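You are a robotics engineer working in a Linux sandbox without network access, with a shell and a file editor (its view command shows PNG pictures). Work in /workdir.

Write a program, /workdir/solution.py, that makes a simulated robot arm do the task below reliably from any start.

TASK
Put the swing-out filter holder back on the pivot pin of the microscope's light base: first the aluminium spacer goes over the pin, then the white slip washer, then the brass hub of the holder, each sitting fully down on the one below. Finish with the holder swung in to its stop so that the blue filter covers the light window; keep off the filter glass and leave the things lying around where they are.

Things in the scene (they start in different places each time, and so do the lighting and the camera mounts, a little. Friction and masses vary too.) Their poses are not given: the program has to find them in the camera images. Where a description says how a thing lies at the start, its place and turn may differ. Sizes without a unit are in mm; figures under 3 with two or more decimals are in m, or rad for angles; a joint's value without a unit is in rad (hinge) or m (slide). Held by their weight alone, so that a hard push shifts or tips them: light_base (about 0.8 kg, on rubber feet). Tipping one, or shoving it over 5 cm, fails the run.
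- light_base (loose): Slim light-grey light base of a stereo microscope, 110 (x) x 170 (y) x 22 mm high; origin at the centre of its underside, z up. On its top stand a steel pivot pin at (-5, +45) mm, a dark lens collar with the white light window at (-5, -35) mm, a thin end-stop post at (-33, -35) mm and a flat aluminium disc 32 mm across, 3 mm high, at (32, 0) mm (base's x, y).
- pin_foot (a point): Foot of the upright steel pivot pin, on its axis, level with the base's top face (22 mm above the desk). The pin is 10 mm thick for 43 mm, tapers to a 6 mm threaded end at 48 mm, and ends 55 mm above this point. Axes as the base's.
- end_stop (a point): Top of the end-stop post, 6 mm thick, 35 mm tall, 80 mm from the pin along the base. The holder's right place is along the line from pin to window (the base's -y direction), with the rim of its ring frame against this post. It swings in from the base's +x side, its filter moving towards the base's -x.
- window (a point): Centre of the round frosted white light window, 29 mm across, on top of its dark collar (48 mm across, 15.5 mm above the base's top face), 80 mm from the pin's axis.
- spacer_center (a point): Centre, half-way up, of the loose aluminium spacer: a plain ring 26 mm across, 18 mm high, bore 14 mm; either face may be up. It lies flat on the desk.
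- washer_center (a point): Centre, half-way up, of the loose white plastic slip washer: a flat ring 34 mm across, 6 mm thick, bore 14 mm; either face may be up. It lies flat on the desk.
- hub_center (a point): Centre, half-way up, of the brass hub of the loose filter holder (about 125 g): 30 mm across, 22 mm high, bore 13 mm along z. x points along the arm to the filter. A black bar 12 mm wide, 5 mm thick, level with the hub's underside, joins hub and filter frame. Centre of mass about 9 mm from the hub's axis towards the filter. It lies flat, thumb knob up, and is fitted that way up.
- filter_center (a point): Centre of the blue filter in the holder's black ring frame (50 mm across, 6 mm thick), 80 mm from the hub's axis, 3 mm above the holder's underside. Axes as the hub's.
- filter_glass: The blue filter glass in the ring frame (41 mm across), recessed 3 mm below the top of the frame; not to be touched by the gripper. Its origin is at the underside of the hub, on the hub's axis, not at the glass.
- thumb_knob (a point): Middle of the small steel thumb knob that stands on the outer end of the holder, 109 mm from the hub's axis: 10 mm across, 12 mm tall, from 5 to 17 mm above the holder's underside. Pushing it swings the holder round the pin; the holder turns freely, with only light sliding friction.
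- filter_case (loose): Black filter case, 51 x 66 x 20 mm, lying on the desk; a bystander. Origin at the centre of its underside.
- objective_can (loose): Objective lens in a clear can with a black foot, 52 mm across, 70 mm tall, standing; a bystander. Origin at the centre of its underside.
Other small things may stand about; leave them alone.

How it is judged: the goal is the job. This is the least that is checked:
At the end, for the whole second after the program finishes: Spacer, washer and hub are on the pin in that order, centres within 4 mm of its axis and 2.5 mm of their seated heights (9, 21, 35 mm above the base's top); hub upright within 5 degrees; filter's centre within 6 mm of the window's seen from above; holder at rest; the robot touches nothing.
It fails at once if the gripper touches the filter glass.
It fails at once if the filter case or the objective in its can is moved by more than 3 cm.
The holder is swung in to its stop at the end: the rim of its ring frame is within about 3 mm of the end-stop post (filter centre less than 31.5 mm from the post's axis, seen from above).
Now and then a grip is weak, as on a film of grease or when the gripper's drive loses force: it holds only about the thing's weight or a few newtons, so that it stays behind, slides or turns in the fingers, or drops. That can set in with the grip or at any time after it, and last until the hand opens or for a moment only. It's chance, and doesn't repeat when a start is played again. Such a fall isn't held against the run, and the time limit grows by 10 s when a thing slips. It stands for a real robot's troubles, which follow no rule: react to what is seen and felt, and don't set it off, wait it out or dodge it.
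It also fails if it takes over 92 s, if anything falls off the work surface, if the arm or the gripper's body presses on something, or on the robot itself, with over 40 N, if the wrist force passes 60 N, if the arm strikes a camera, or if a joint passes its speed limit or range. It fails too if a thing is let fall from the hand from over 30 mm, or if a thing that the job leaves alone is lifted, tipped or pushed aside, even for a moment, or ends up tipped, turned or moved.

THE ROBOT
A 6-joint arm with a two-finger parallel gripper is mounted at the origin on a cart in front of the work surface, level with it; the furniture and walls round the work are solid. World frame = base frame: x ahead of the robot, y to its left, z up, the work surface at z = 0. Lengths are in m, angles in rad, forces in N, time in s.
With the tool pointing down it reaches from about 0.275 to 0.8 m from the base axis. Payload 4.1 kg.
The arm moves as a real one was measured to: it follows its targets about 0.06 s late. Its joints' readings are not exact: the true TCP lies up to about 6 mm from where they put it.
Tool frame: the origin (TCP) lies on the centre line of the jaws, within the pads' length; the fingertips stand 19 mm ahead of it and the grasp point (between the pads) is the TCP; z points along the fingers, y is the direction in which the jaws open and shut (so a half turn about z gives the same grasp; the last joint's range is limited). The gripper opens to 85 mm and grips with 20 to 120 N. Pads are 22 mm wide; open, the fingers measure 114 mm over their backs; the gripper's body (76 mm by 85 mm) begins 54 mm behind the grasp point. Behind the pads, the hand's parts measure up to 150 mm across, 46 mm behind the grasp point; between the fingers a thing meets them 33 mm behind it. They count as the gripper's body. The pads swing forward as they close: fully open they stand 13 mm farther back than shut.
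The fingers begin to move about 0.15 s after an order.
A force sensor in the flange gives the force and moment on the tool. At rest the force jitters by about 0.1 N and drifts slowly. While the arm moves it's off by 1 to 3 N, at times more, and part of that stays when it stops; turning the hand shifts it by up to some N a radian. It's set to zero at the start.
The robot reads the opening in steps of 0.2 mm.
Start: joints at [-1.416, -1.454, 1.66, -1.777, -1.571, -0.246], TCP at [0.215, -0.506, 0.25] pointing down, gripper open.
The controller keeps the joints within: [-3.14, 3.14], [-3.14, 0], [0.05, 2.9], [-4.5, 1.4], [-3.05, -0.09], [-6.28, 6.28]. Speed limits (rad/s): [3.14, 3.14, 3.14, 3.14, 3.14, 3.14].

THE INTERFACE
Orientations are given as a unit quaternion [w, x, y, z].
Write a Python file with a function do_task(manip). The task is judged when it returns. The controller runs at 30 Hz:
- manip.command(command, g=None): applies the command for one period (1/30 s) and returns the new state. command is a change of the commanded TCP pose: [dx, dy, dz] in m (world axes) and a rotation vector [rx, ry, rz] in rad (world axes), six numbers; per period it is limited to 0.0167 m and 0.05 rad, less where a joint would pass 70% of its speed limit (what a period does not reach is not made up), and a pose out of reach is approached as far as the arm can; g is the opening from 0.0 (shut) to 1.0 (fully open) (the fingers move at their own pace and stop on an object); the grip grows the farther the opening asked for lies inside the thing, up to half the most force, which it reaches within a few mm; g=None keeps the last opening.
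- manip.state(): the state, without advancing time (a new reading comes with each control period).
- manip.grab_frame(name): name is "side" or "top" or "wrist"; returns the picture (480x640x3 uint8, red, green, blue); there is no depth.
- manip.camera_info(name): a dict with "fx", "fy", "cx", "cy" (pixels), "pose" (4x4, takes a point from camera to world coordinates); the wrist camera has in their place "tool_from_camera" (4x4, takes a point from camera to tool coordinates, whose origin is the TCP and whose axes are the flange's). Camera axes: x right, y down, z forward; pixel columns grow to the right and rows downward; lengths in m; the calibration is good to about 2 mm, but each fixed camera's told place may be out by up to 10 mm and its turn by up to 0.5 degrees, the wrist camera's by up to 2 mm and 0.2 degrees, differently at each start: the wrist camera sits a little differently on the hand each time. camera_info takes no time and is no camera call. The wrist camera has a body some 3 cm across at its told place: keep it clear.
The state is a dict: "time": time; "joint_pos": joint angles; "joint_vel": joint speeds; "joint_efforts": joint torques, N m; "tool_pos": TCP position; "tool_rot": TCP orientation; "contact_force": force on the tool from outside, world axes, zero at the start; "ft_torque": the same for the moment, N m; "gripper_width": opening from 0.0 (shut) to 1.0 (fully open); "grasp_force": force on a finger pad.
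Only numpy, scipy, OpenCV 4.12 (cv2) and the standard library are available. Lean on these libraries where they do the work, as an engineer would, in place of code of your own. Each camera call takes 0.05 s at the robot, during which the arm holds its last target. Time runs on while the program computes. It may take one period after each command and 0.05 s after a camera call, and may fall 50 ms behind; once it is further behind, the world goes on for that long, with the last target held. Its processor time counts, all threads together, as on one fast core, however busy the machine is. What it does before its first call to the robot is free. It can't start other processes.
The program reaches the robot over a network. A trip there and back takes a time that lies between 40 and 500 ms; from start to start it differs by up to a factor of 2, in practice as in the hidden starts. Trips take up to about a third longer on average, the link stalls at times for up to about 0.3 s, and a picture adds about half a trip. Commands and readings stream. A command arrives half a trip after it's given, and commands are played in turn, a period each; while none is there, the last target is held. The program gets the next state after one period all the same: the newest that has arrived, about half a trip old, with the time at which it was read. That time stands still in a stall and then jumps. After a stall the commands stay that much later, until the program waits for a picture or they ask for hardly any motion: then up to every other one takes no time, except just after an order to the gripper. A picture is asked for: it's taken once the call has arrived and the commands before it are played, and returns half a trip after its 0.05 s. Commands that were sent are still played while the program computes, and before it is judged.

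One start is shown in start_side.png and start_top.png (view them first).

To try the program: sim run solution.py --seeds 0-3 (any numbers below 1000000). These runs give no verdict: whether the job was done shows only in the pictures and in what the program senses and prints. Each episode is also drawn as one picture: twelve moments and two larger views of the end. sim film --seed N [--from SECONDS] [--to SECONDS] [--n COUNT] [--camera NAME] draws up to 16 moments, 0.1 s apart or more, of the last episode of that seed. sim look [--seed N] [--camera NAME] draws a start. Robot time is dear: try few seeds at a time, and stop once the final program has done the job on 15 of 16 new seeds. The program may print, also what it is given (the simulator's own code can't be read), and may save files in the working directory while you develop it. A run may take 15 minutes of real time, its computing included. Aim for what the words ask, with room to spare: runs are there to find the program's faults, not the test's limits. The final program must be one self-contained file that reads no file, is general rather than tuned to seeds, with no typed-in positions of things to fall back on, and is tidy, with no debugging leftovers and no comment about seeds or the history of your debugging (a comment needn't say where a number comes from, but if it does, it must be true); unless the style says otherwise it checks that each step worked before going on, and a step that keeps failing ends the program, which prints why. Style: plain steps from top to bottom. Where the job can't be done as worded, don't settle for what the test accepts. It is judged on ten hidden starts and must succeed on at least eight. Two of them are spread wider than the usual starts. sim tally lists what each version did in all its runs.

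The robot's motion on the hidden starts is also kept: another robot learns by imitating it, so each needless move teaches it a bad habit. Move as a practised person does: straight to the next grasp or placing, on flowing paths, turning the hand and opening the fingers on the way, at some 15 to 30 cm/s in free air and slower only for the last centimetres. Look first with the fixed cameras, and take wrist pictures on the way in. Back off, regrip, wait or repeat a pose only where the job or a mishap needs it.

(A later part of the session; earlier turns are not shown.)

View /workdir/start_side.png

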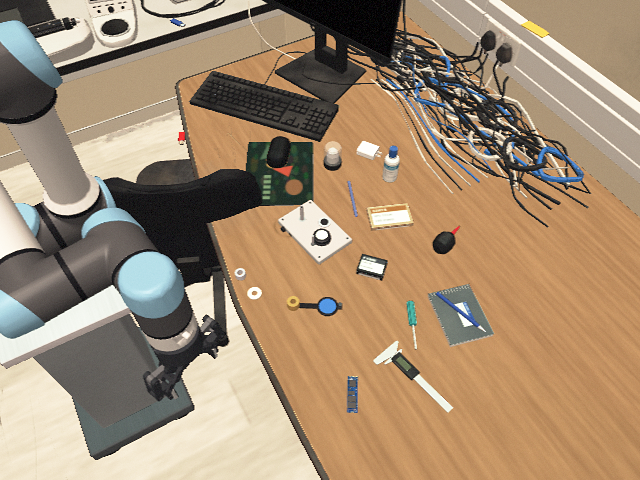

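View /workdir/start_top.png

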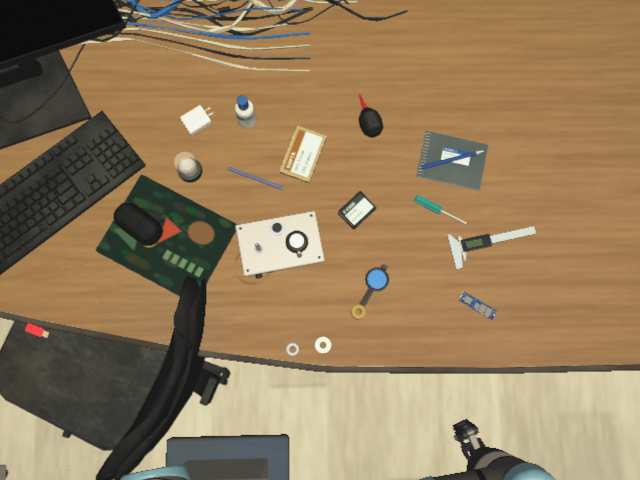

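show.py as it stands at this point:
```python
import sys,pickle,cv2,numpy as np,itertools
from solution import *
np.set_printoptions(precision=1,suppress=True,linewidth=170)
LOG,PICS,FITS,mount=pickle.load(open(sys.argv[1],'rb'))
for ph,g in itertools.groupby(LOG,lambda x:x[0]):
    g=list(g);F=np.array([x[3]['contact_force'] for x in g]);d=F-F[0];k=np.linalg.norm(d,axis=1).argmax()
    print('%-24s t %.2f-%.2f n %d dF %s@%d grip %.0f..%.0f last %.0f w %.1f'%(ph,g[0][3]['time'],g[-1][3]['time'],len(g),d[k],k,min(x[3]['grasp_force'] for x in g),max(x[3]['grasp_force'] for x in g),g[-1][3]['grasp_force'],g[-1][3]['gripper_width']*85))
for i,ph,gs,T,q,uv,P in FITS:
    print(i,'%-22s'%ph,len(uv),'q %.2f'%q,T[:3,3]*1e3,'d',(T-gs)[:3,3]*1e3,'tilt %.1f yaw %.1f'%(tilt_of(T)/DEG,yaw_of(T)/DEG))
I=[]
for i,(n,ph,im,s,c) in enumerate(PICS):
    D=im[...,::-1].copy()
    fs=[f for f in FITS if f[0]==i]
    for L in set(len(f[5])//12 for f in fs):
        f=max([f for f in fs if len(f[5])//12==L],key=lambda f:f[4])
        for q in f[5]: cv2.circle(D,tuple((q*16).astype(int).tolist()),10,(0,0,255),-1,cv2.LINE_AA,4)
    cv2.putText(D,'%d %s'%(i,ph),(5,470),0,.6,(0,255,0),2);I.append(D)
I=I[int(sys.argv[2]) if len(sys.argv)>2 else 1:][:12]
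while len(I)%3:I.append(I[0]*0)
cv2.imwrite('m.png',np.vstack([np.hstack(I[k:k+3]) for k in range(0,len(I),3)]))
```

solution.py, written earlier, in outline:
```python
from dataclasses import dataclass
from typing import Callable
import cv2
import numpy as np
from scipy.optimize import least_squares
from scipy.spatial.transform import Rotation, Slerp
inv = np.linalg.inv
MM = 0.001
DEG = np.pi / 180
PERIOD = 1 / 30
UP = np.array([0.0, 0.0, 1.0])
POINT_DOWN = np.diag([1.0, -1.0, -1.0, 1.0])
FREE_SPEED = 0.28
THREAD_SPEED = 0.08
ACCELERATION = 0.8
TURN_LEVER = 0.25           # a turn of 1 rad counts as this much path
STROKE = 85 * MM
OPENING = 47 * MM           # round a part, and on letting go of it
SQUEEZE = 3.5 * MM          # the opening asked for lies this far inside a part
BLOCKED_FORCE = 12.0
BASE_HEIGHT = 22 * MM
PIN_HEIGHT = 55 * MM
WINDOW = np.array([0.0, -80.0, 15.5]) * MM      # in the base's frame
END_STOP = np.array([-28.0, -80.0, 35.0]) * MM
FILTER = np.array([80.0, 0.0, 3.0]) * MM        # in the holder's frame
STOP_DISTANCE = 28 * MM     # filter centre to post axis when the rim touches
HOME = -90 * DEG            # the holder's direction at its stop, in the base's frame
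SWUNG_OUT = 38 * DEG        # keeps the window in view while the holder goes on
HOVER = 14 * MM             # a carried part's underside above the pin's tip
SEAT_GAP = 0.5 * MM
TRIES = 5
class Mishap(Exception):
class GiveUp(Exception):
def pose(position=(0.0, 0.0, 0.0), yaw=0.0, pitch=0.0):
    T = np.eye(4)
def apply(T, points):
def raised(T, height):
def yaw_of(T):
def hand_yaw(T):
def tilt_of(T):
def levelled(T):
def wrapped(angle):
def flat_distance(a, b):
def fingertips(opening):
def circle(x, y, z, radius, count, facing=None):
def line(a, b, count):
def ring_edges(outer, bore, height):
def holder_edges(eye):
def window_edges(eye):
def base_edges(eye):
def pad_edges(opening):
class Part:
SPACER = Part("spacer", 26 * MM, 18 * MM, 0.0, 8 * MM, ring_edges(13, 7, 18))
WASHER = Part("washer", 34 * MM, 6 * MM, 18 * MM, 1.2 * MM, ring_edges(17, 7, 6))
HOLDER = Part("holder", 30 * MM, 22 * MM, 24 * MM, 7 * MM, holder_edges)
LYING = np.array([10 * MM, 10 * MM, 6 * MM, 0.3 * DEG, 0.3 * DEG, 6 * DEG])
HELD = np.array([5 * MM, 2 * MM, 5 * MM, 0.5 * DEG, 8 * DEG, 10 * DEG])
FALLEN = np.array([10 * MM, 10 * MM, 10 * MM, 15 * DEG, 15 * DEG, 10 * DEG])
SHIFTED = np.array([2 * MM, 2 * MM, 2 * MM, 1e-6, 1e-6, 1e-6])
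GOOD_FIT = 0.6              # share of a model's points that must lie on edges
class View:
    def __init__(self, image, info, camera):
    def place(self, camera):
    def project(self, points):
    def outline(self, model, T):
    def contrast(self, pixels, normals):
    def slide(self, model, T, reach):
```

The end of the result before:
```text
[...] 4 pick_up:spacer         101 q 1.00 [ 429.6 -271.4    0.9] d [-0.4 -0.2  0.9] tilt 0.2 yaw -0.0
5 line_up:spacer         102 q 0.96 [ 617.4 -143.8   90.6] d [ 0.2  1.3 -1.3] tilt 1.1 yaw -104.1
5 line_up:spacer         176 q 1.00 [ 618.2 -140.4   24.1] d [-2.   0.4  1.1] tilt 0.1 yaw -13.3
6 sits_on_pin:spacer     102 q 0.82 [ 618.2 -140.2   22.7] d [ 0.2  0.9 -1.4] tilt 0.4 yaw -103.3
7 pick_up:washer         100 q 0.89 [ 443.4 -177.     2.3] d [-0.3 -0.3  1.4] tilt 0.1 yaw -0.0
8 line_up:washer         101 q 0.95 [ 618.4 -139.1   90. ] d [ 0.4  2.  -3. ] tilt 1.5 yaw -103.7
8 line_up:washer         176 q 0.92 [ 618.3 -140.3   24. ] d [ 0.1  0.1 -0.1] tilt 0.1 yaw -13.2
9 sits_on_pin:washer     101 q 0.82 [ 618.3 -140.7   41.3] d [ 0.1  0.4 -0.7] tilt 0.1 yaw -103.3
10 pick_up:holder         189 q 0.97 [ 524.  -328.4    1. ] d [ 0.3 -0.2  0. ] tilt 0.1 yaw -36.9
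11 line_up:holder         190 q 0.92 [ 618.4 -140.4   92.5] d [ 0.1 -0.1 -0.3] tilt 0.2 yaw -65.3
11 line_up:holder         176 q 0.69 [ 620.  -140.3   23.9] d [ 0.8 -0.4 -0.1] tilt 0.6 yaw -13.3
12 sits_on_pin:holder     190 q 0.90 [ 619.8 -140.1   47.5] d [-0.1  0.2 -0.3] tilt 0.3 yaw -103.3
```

```bash
cd /workdir; python3 show.py rec/21555953.pkl >/dev/null; cat > t3.py <<'E'
import glob,pickle
from solution import *
np.set_printoptions(precision=2,suppress=True,linewidth=170)
def tp(s):
    T=pose(s['tool_pos']);T[:3,:3]=Rotation.from_quat(s['tool_rot'],scalar_first=True).as_matrix();return T
for f in sorted(glob.glob('rec/*')):
    LOG,PICS,FITS,mount=pickle.load(open(f,'rb'))
    mount=pose((-.002,0,0))@mount
    B=[x[3] for x in FITS if len(x[5])==176][0];print(f)
    for n,ph,im,s,c in PICS:
        if ph and ph[:4] in('line','sits'):
            v=View(im,c,tp(s)@mount);B=levelled(B)
            T,q=v.fit(base_edges,v.slide(window_edges,B,10) if 'holder' not in ph else B,LYING);B=T
            print('  %-20s'%ph,T[:3,3]*1e3,round(q,2),Rotation.from_matrix(inv(levelled(T))[:3,:3]@T[:3,:3]).as_rotvec()/DEG,round(yaw_of(T)/DEG,2))
E
python3 t3.py
```

View /workdir/m.png

```text
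rec/21548627.pkl
  line_up:spacer       [ 620.34 -167.45   23.98] 1.0 [-0.05 -0.14  0.  ] -15.53
  sits_on_pin:spacer   [ 620.35 -167.32   23.48] 0.74 [-0.06 -0.27  0.  ] -15.49
  line_up:washer       [ 620.37 -167.41   24.03] 0.91 [-0.03 -0.13  0.  ] -15.51
  sits_on_pin:washer   [ 620.36 -167.39   23.64] 0.77 [-0.01 -0.22  0.  ] -15.52
  line_up:holder       [ 620.66 -167.39   23.73] 0.7 [-0.09 -0.59  0.  ] -15.59
  sits_on_pin:holder   [ 620.39 -167.4    23.67] 0.71 [ 0.08 -0.24 -0.  ] -15.53
rec/21554091.pkl
  line_up:spacer       [ 604.26 -185.71   23.9 ] 0.97 [ 0.06 -0.13 -0.  ] -7.71
  sits_on_pin:spacer   [ 604.35 -185.86   23.52] 0.76 [ 0.04 -0.15 -0.  ] -7.71
  line_up:washer       [ 604.3  -185.74   23.86] 0.92 [ 0.06 -0.18 -0.  ] -7.71
  sits_on_pin:washer   [ 604.29 -185.81   23.63] 0.76 [ 0.08 -0.18 -0.  ] -7.69
  line_up:holder       [ 604.59 -185.85   23.62] 0.68 [-0.18 -0.64  0.  ] -7.78
  sits_on_pin:holder   [ 604.3  -185.72   23.63] 0.69 [ 0.15 -0.25 -0.  ] -7.69
rec/21554574.pkl
  line_up:spacer       [ 568.56 -192.83   23.67] 0.93 [ 0.08 -0.06 -0.  ] 3.9
  sits_on_pin:spacer   [ 568.59 -192.91   23.24] 0.76 [-0.03 -0.15  0.  ] 3.92
  line_up:washer       [ 568.55 -192.89   23.72] 0.9 [ 0.12 -0.09 -0.  ] 3.89
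  sits_on_pin:washer   [ 568.57 -193.     23.4 ] 0.77 [ 0.06 -0.14 -0.  ] 3.88
  line_up:holder       [ 568.75 -192.85   23.64] 0.72 [-0.1  -0.53  0.  ] 3.88
  sits_on_pin:holder   [ 568.58 -192.92   23.47] 0.73 [ 0.27 -0.18 -0.  ] 3.87
rec/21554714.pkl
  line_up:spacer       [ 631.71 -141.58   23.88] 1.0 [-0.01  0.11 -0.  ] -13.04
  sits_on_pin:spacer   [ 632.01 -141.53   23.38] 0.77 [-0.06  0.04 -0.  ] -13.02
  line_up:washer       [ 631.77 -141.53   23.76] 0.94 [0.03 0.08 0.  ] -13.04
  sits_on_pin:washer   [ 631.95 -141.59   23.52] 0.78 [0.01 0.02 0.  ] -13.04
  line_up:holder       [ 632.11 -141.78   23.56] 0.7 [-0.36 -0.58  0.  ] -13.05
  sits_on_pin:holder   [ 631.95 -141.54   23.49] 0.71 [0.1  0.04 0.  ] -13.05
rec/21555953.pkl
  line_up:spacer       [ 618.72 -138.43   24.06] 1.0 [-0.01 -0.05  0.  ] -13.26
  sits_on_pin:spacer   [ 618.87 -138.38   23.43] 0.74 [-0.09 -0.17  0.  ] -13.21
  line_up:washer       [ 618.8  -138.36   23.96] 0.92 [ 0.03 -0.13 -0.  ] -13.24
  sits_on_pin:washer   [ 618.82 -138.45   23.65] 0.76 [ 0.04 -0.14 -0.  ] -13.23
  line_up:holder       [ 619.11 -138.48   23.87] 0.69 [-0.19 -0.56  0.  ] -13.3
  sits_on_pin:holder   [ 618.89 -138.32   23.65] 0.73 [ 0.11 -0.15 -0.  ] -13.25
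```

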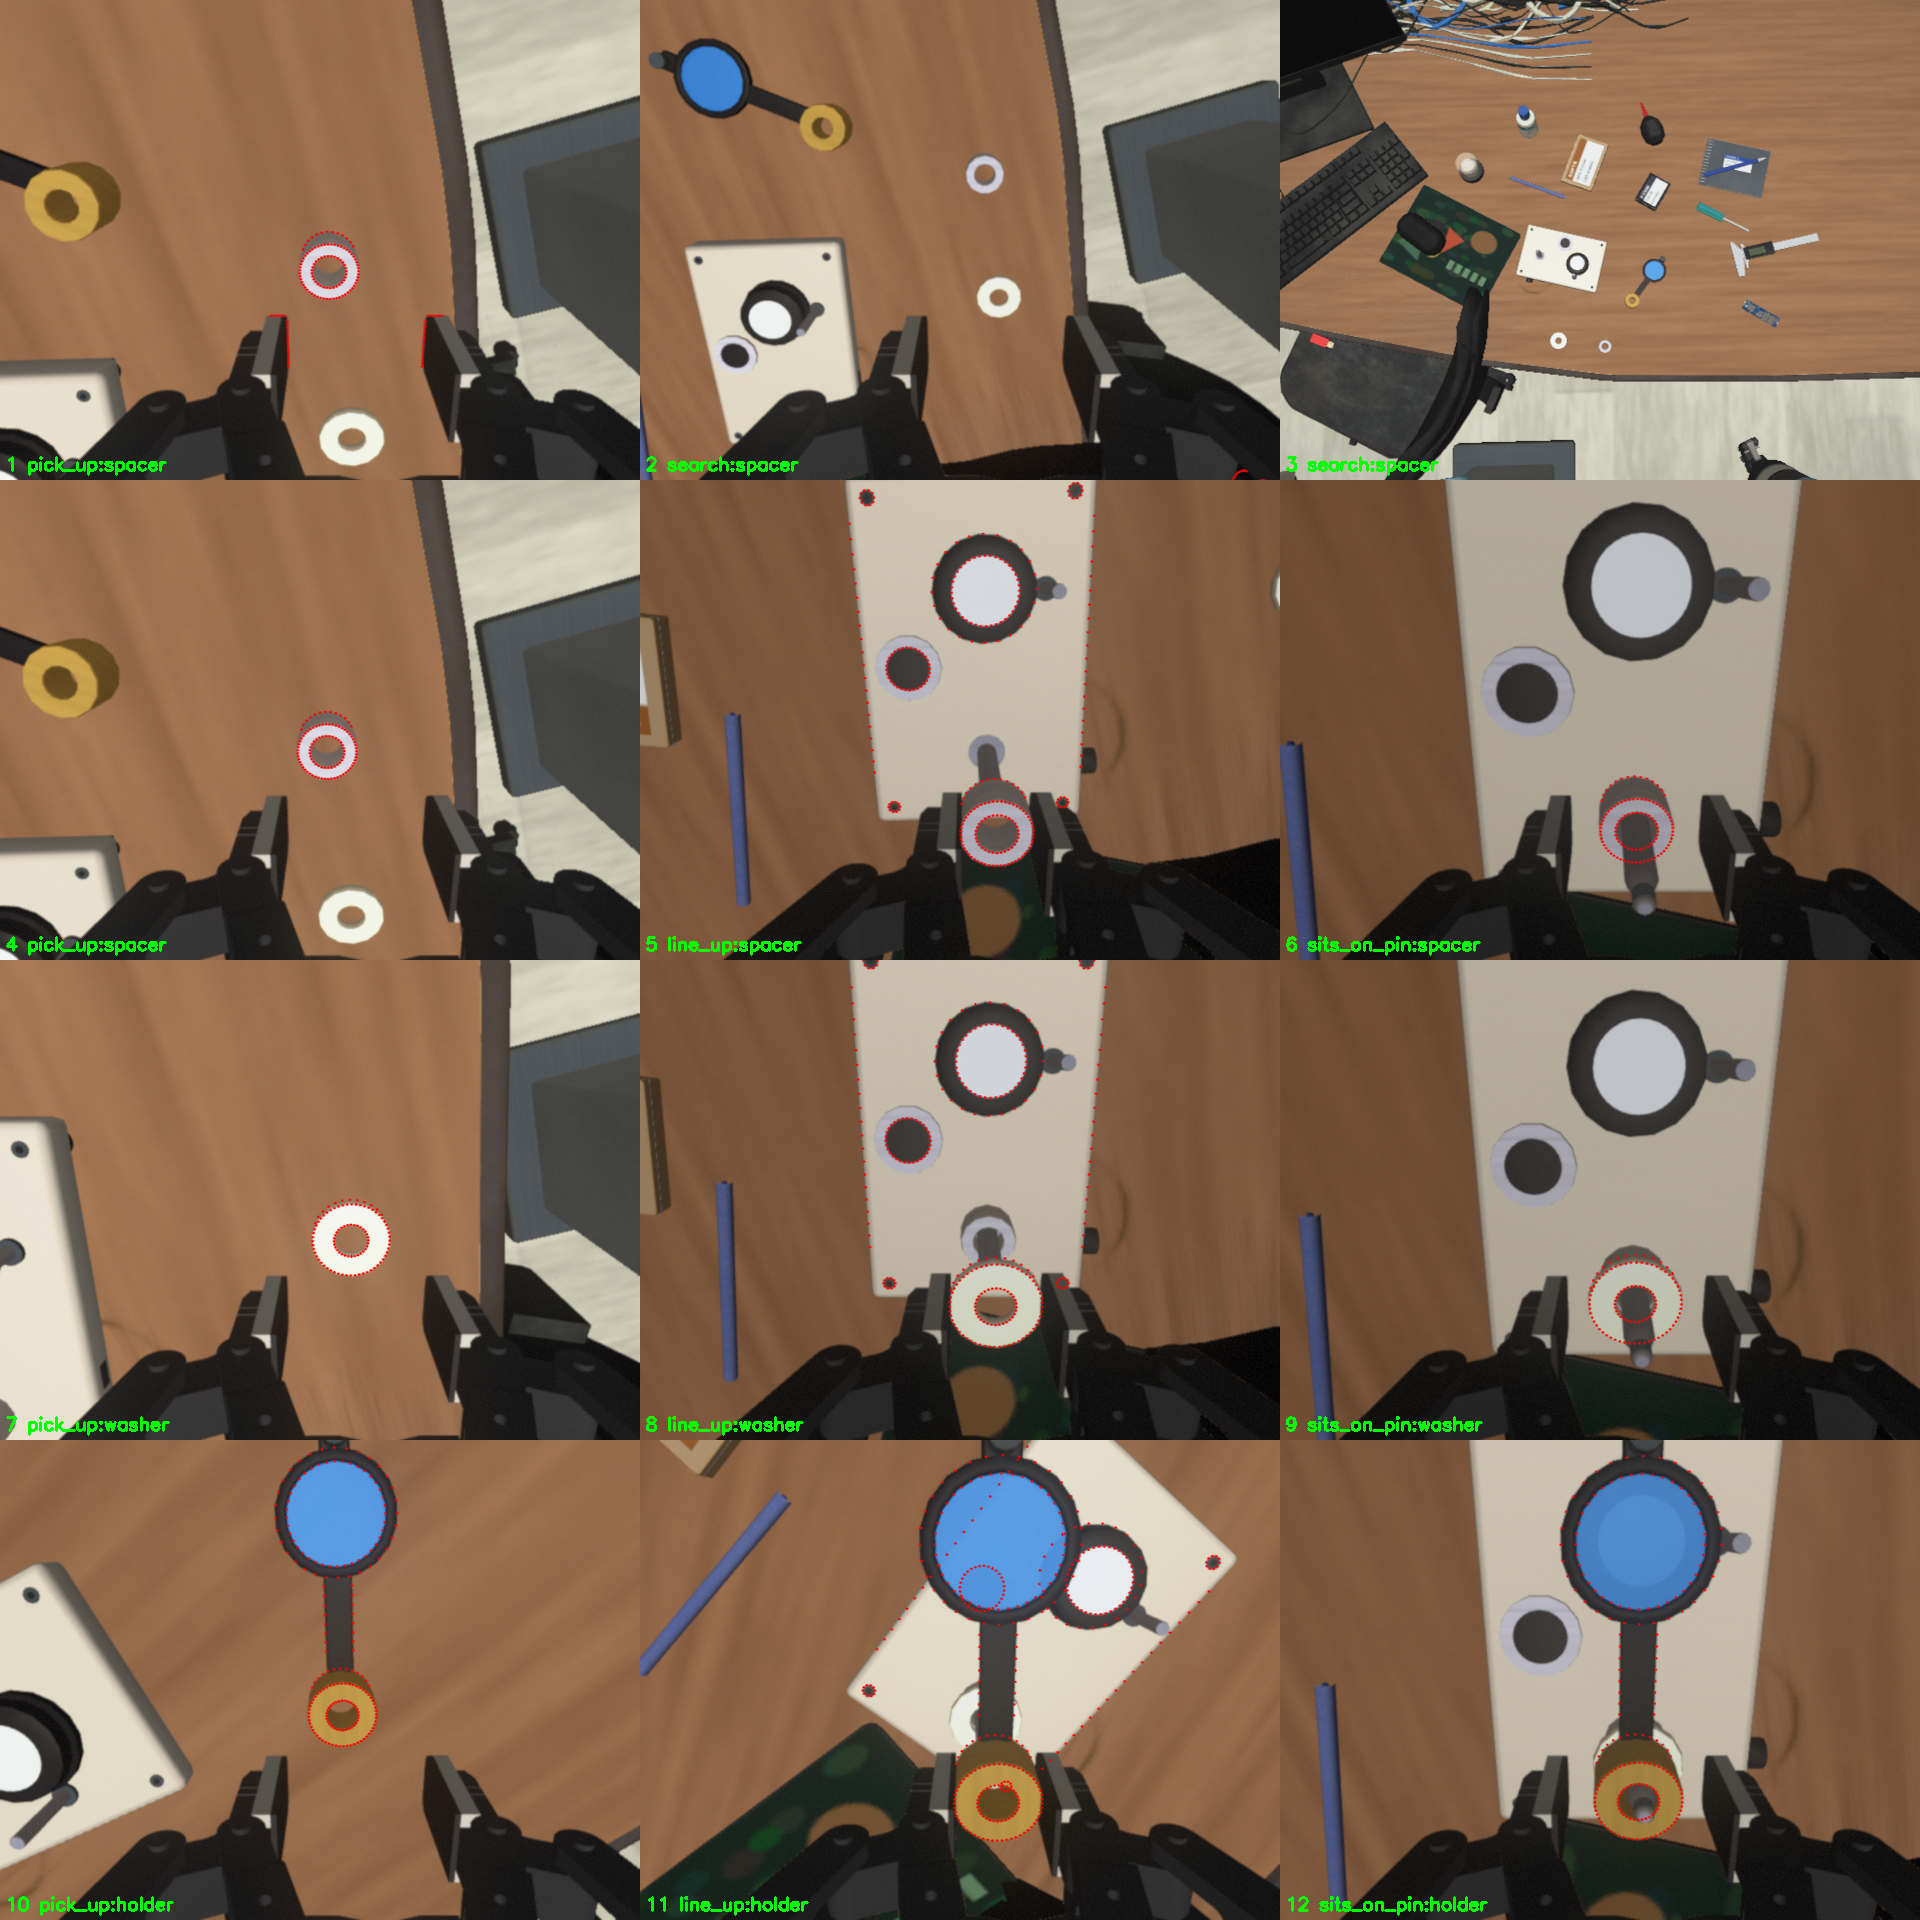

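```bash
cd /workdir; cat > t3.py <<'E'
import glob,pickle
from solution import *
np.set_printoptions(precision=2,suppress=True,linewidth=190)
def tp(s):
    T=pose(s['tool_pos']);T[:3,:3]=Rotation.from_quat(s['tool_rot'],scalar_first=True).as_matrix();return T
for f in sorted(glob.glob('rec/*'))[::2]:
    LOG,PICS,FITS,mount=pickle.load(open(f,'rb'))
    for i,ph,gs,T,q,uv,P in FITS:
        if 95<len(uv)<110 and q>.6:
            n,ph,im,s,c=PICS[i];v=View(im,c,tp(s)@mount);R,h=(13,18) if 'spacer' in ph else (17,6)
            T=pose(T[:3,3],hand_yaw(tp(s)));o=[]
            for r,z in ((.977*R-.37,h),(7.21,h),(.977*R-.37,0)):
                M=lambda e:circle(0,0,z,r,96);p,uv,nn=v.outline(M,T);k=np.arange(-2.5,2.5,.1)
                d=k[v.contrast(uv[:,None]+nn[:,None]*k[:,None],nn).argmax(1)]*np.sign(((uv-uv.mean(0))*nn).sum(1))
                d=np.roll(d,6).reshape(8,12).mean(1);o.append(d if z else d[[7,0,1]])
            print('%-20s'%ph,*o)
E
python3 t3.py
python3 -c "
import pickle,cv2,numpy as np
L,P,F,m=pickle.load(open('rec/21548627.pkl','rb'))
cv2.imwrite('m.png',np.hstack([cv2.resize(P[i][2][y:y+130,290:430,::-1],None,fx=4,fy=4,interpolation=cv2.INTER_CUBIC) for i,y in((4,220),(5,285),(6,285))]))"
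```

View /workdir/m.png

```text
pick_up:spacer       [-0.07 -0.1   0.11 -0.13 -0.1  -0.06 -0.    0.18] [ 0.16  0.08  0.07  0.02 -0.07  0.12 -0.04  0.08] [ 0.32 -0.19 -0.05]
line_up:spacer       [ 0.52  0.61 -0.3   0.02 -0.36 -0.4  -0.69  0.8 ] [ 0.89  0.8   0.4  -0.15 -0.5  -0.37 -0.    0.58] [0.28 0.26 0.23]
sits_on_pin:spacer   [ 0.25  0.24 -0.43 -0.03  0.58  0.18 -0.28  0.24] [0.48 0.44 0.28 0.82 0.43 0.89 0.02 0.37] [ 0.25 -0.38 -0.13]
pick_up:washer       [ 0.02 -0.1   0.17  0.02 -0.07 -0.09  0.12  0.06] [ 0.27 -0.    0.03  0.07  0.05  0.12  0.12  0.03] [-1.86 -2.33 -2.4 ]
line_up:washer       [ 0.82  0.66 -0.04  0.43  0.27 -0.05 -0.09  0.87] [ 0.92 -0.13  0.27  0.07 -0.09 -0.16  0.38  0.01] [-0.89 -0.56 -0.43]
sits_on_pin:washer   [ 0.07  0.02 -0.18  0.13  0.01  0.25 -0.12  0.02] [ 0.2   0.22  0.42  0.74 -0.08  0.5   0.26  0.18] [-0.13 -1.87 -0.4 ]
pick_up:spacer       [ 0.15  0.32  0.14  0.17  0.06 -0.17  0.02  0.11] [ 0.1   0.27  0.2  -0.07 -0.14 -0.17 -0.    0.19] [ 0.38 -0.48 -0.19]
line_up:spacer       [ 0.66  0.85  0.1  -0.12 -0.28 -0.35 -0.45  0.94] [ 0.81  0.72  0.43 -0.24 -0.45 -0.4  -0.02  0.5 ] [ 0.33 -0.    0.47]
sits_on_pin:spacer   [ 0.38  0.47  0.43 -1.88  0.15 -0.98 -0.68  0.46] [0.41 0.41 0.31 0.76 1.07 1.26 0.27 0.34] [ 0.28 -0.4  -0.13]
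pick_up:washer       [ 0.22 -0.03  0.1   0.08  0.12  0.12  0.02  0.23] [ 0.09  0.06 -0.12  0.02 -0.03 -0.02 -0.12  0.04] [-1.93 -2.4  -2.38]
line_up:washer       [ 0.92  0.8   0.04  0.21  0.02  0.06 -0.25  0.89] [ 0.85  0.54  0.35  0.39 -0.19 -0.01  0.27  0.59] [-1.27 -0.74 -0.45]
sits_on_pin:washer   [ 0.25  0.07 -0.24  0.14 -0.55  0.36 -0.22  0.17] [0.01 0.11 0.18 0.91 0.88 1.46 0.22 0.19] [-0.33 -1.93 -0.34]
pick_up:spacer       [ 0.23  0.09  0.07 -0.1   0.02  0.07  0.12  0.34] [-0.05 -0.   -0.28 -0.26 -0.35 -0.19 -0.1   0.16] [ 0.12 -0.49  0.18]
pick_up:spacer       [ 0.25  0.27  0.09 -0.01 -0.24  0.02  0.11  0.27] [-0.13  0.06 -0.28 -0.18 -0.3  -0.23 -0.18  0.05] [ 0.08 -0.48  0.03]
line_up:spacer       [ 1.16  1.34  0.04 -0.11 -0.44 -0.53 -0.75  0.98] [-0.47  1.03  0.34 -0.28 -0.81 -0.7  -0.23  0.67] [0.37 0.42 0.4 ]
sits_on_pin:spacer   [ 0.49  0.57  0.71 -0.18 -0.11 -0.38  0.65  0.51] [ 0.36  0.42  0.14  0.78  1.06  1.   -0.12  0.27] [ 0.18 -0.34 -0.18]
pick_up:washer       [0.2  0.19 0.16 0.12 0.13 0.1  0.08 0.17] [-0.38 -0.28 -0.24 -0.31 -0.2  -0.27 -0.47 -0.31] [-1.83 -2.4  -2.31]
line_up:washer       [ 0.83  0.77 -0.1   0.27  0.21  0.28 -0.38  0.66] [ 0.8  -0.43  0.17  0.05 -0.18 -0.01  0.27 -0.14] [-0.9  -1.38 -0.47]
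sits_on_pin:washer   [ 0.07  0.2  -0.46 -0.   -0.96  0.1  -0.35 -0.03] [ 0.02  0.01  0.35  0.83 -1.14  0.23  0.34  0.12] [-0.33 -2.4  -0.36]
```

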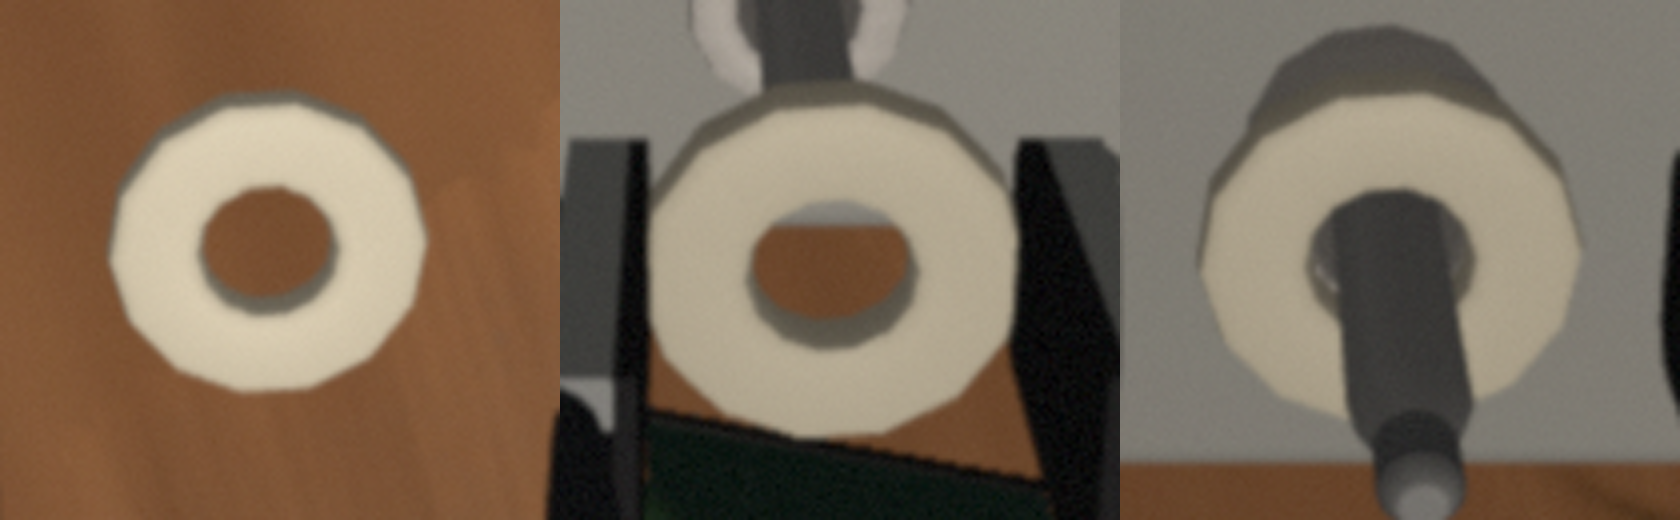

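```bash
cd /workdir; python3 -c "
import pickle,numpy as np
np.set_printoptions(precision=2,suppress=True)
L,P,F,m=pickle.load(open('rec/21555953.pkl','rb'))
for ph,p,g,s in L[82:112]: print(ph,round(s['time'],2),round(p[2]*1e3,1),round(s['tool_pos'][2]*1e3,1),round(g*85,1),round(s['gripper_width']*85,2),round(s['grasp_force'],1),s['contact_force'])
"
```

View /workdir/pics/film_8_2.png

```text
pick_up:spacer 3.08 27.7 27.9 22.5 47.05 0.0 [-0.34  2.25 -0.51]
pick_up:spacer 3.12 27.7 27.6 22.5 47.05 0.0 [-0.56  2.35  0.18]
pick_up:spacer 3.14 27.7 27.5 22.5 47.05 0.0 [-0.42  2.15  0.31]
pick_up:spacer 3.18 27.7 27.6 22.5 47.05 0.0 [-0.22  2.34  0.53]
pick_up:spacer 3.21 27.7 27.6 22.5 47.05 0.0 [-0.16  2.2   0.45]
pick_up:spacer 3.25 27.7 27.6 22.5 47.05 0.0 [-0.44  2.34  0.26]
pick_up:spacer 3.28 27.7 27.7 22.5 43.48 0.0 [-0.28  2.1   0.16]
pick_up:spacer 3.32 27.7 27.7 22.5 38.77 0.0 [-0.28  2.15  0.17]
pick_up:spacer 3.34 27.7 27.7 22.5 35.04 0.0 [-0.12  2.12  0.51]
pick_up:spacer 3.38 27.7 27.7 22.5 30.01 0.0 [-0.16  2.33  0.28]
pick_up:spacer 3.42 27.7 27.7 22.5 24.17 20.8 [-1.95  3.73 10.68]
carry_to_pin:spacer 3.45 27.7 27.9 22.5 23.36 39.1 [-0.35  2.53  4.38]
carry_to_pin:spacer 3.48 27.9 27.9 22.5 23.36 39.8 [-0.47  2.38  3.84]
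carry_to_pin:spacer 3.51 28.3 27.9 22.5 23.36 39.8 [-0.28  2.46  3.58]
carry_to_pin:spacer 3.55 29.1 28.0 22.5 23.36 39.7 [0.13 1.87 1.1 ]
carry_to_pin:spacer 3.58 30.5 28.1 22.5 23.36 39.1 [-0.02  2.18 -0.11]
carry_to_pin:spacer 3.62 32.7 28.4 22.5 23.36 39.8 [ 0.08  2.38 -0.67]
carry_to_pin:spacer 3.65 35.7 29.3 22.5 23.36 39.8 [-0.13  2.53 -1.52]
carry_to_pin:spacer 3.68 39.7 30.7 22.5 24.34 11.8 [-0.24  2.12 -1.19]
carry_to_pin:spacer 3.72 44.8 32.9 22.5 24.82 3.2 [ 0.13  2.13 -0.82]
carry_to_pin:spacer 3.75 50.8 36.0 22.5 24.82 1.5 [-0.2   2.26 -1.03]
carry_to_pin:spacer 3.78 57.6 40.0 22.5 24.82 0.8 [-0.12  2.45 -1.27]
carry_to_pin:spacer 3.81 64.8 43.7 22.5 24.17 0.0 [-0.62  1.59 -1.22]
carry_to_pin:spacer 3.85 72.0 51.1 22.5 22.55 0.0 [-1.36  1.66 -0.77]
recover:spacer 3.88 72.0 57.8 22.5 22.55 0.0 [-2.41  1.44 -1.85]
recover:spacer 3.92 72.0 64.9 22.5 22.55 0.0 [-2.04  2.42 -0.31]
recover:spacer 3.95 72.0 70.4 22.5 22.55 0.0 [0.59 2.66 4.16]
recover:spacer 3.97 72.0 71.8 22.5 22.55 0.0 [0.92 1.96 2.73]
recover:spacer 3.97 72.0 71.8 22.5 22.55 0.0 [0.92 1.96 2.73]
recover:spacer 3.97 72.0 71.8 22.5 22.55 0.0 [0.92 1.96 2.73]
```

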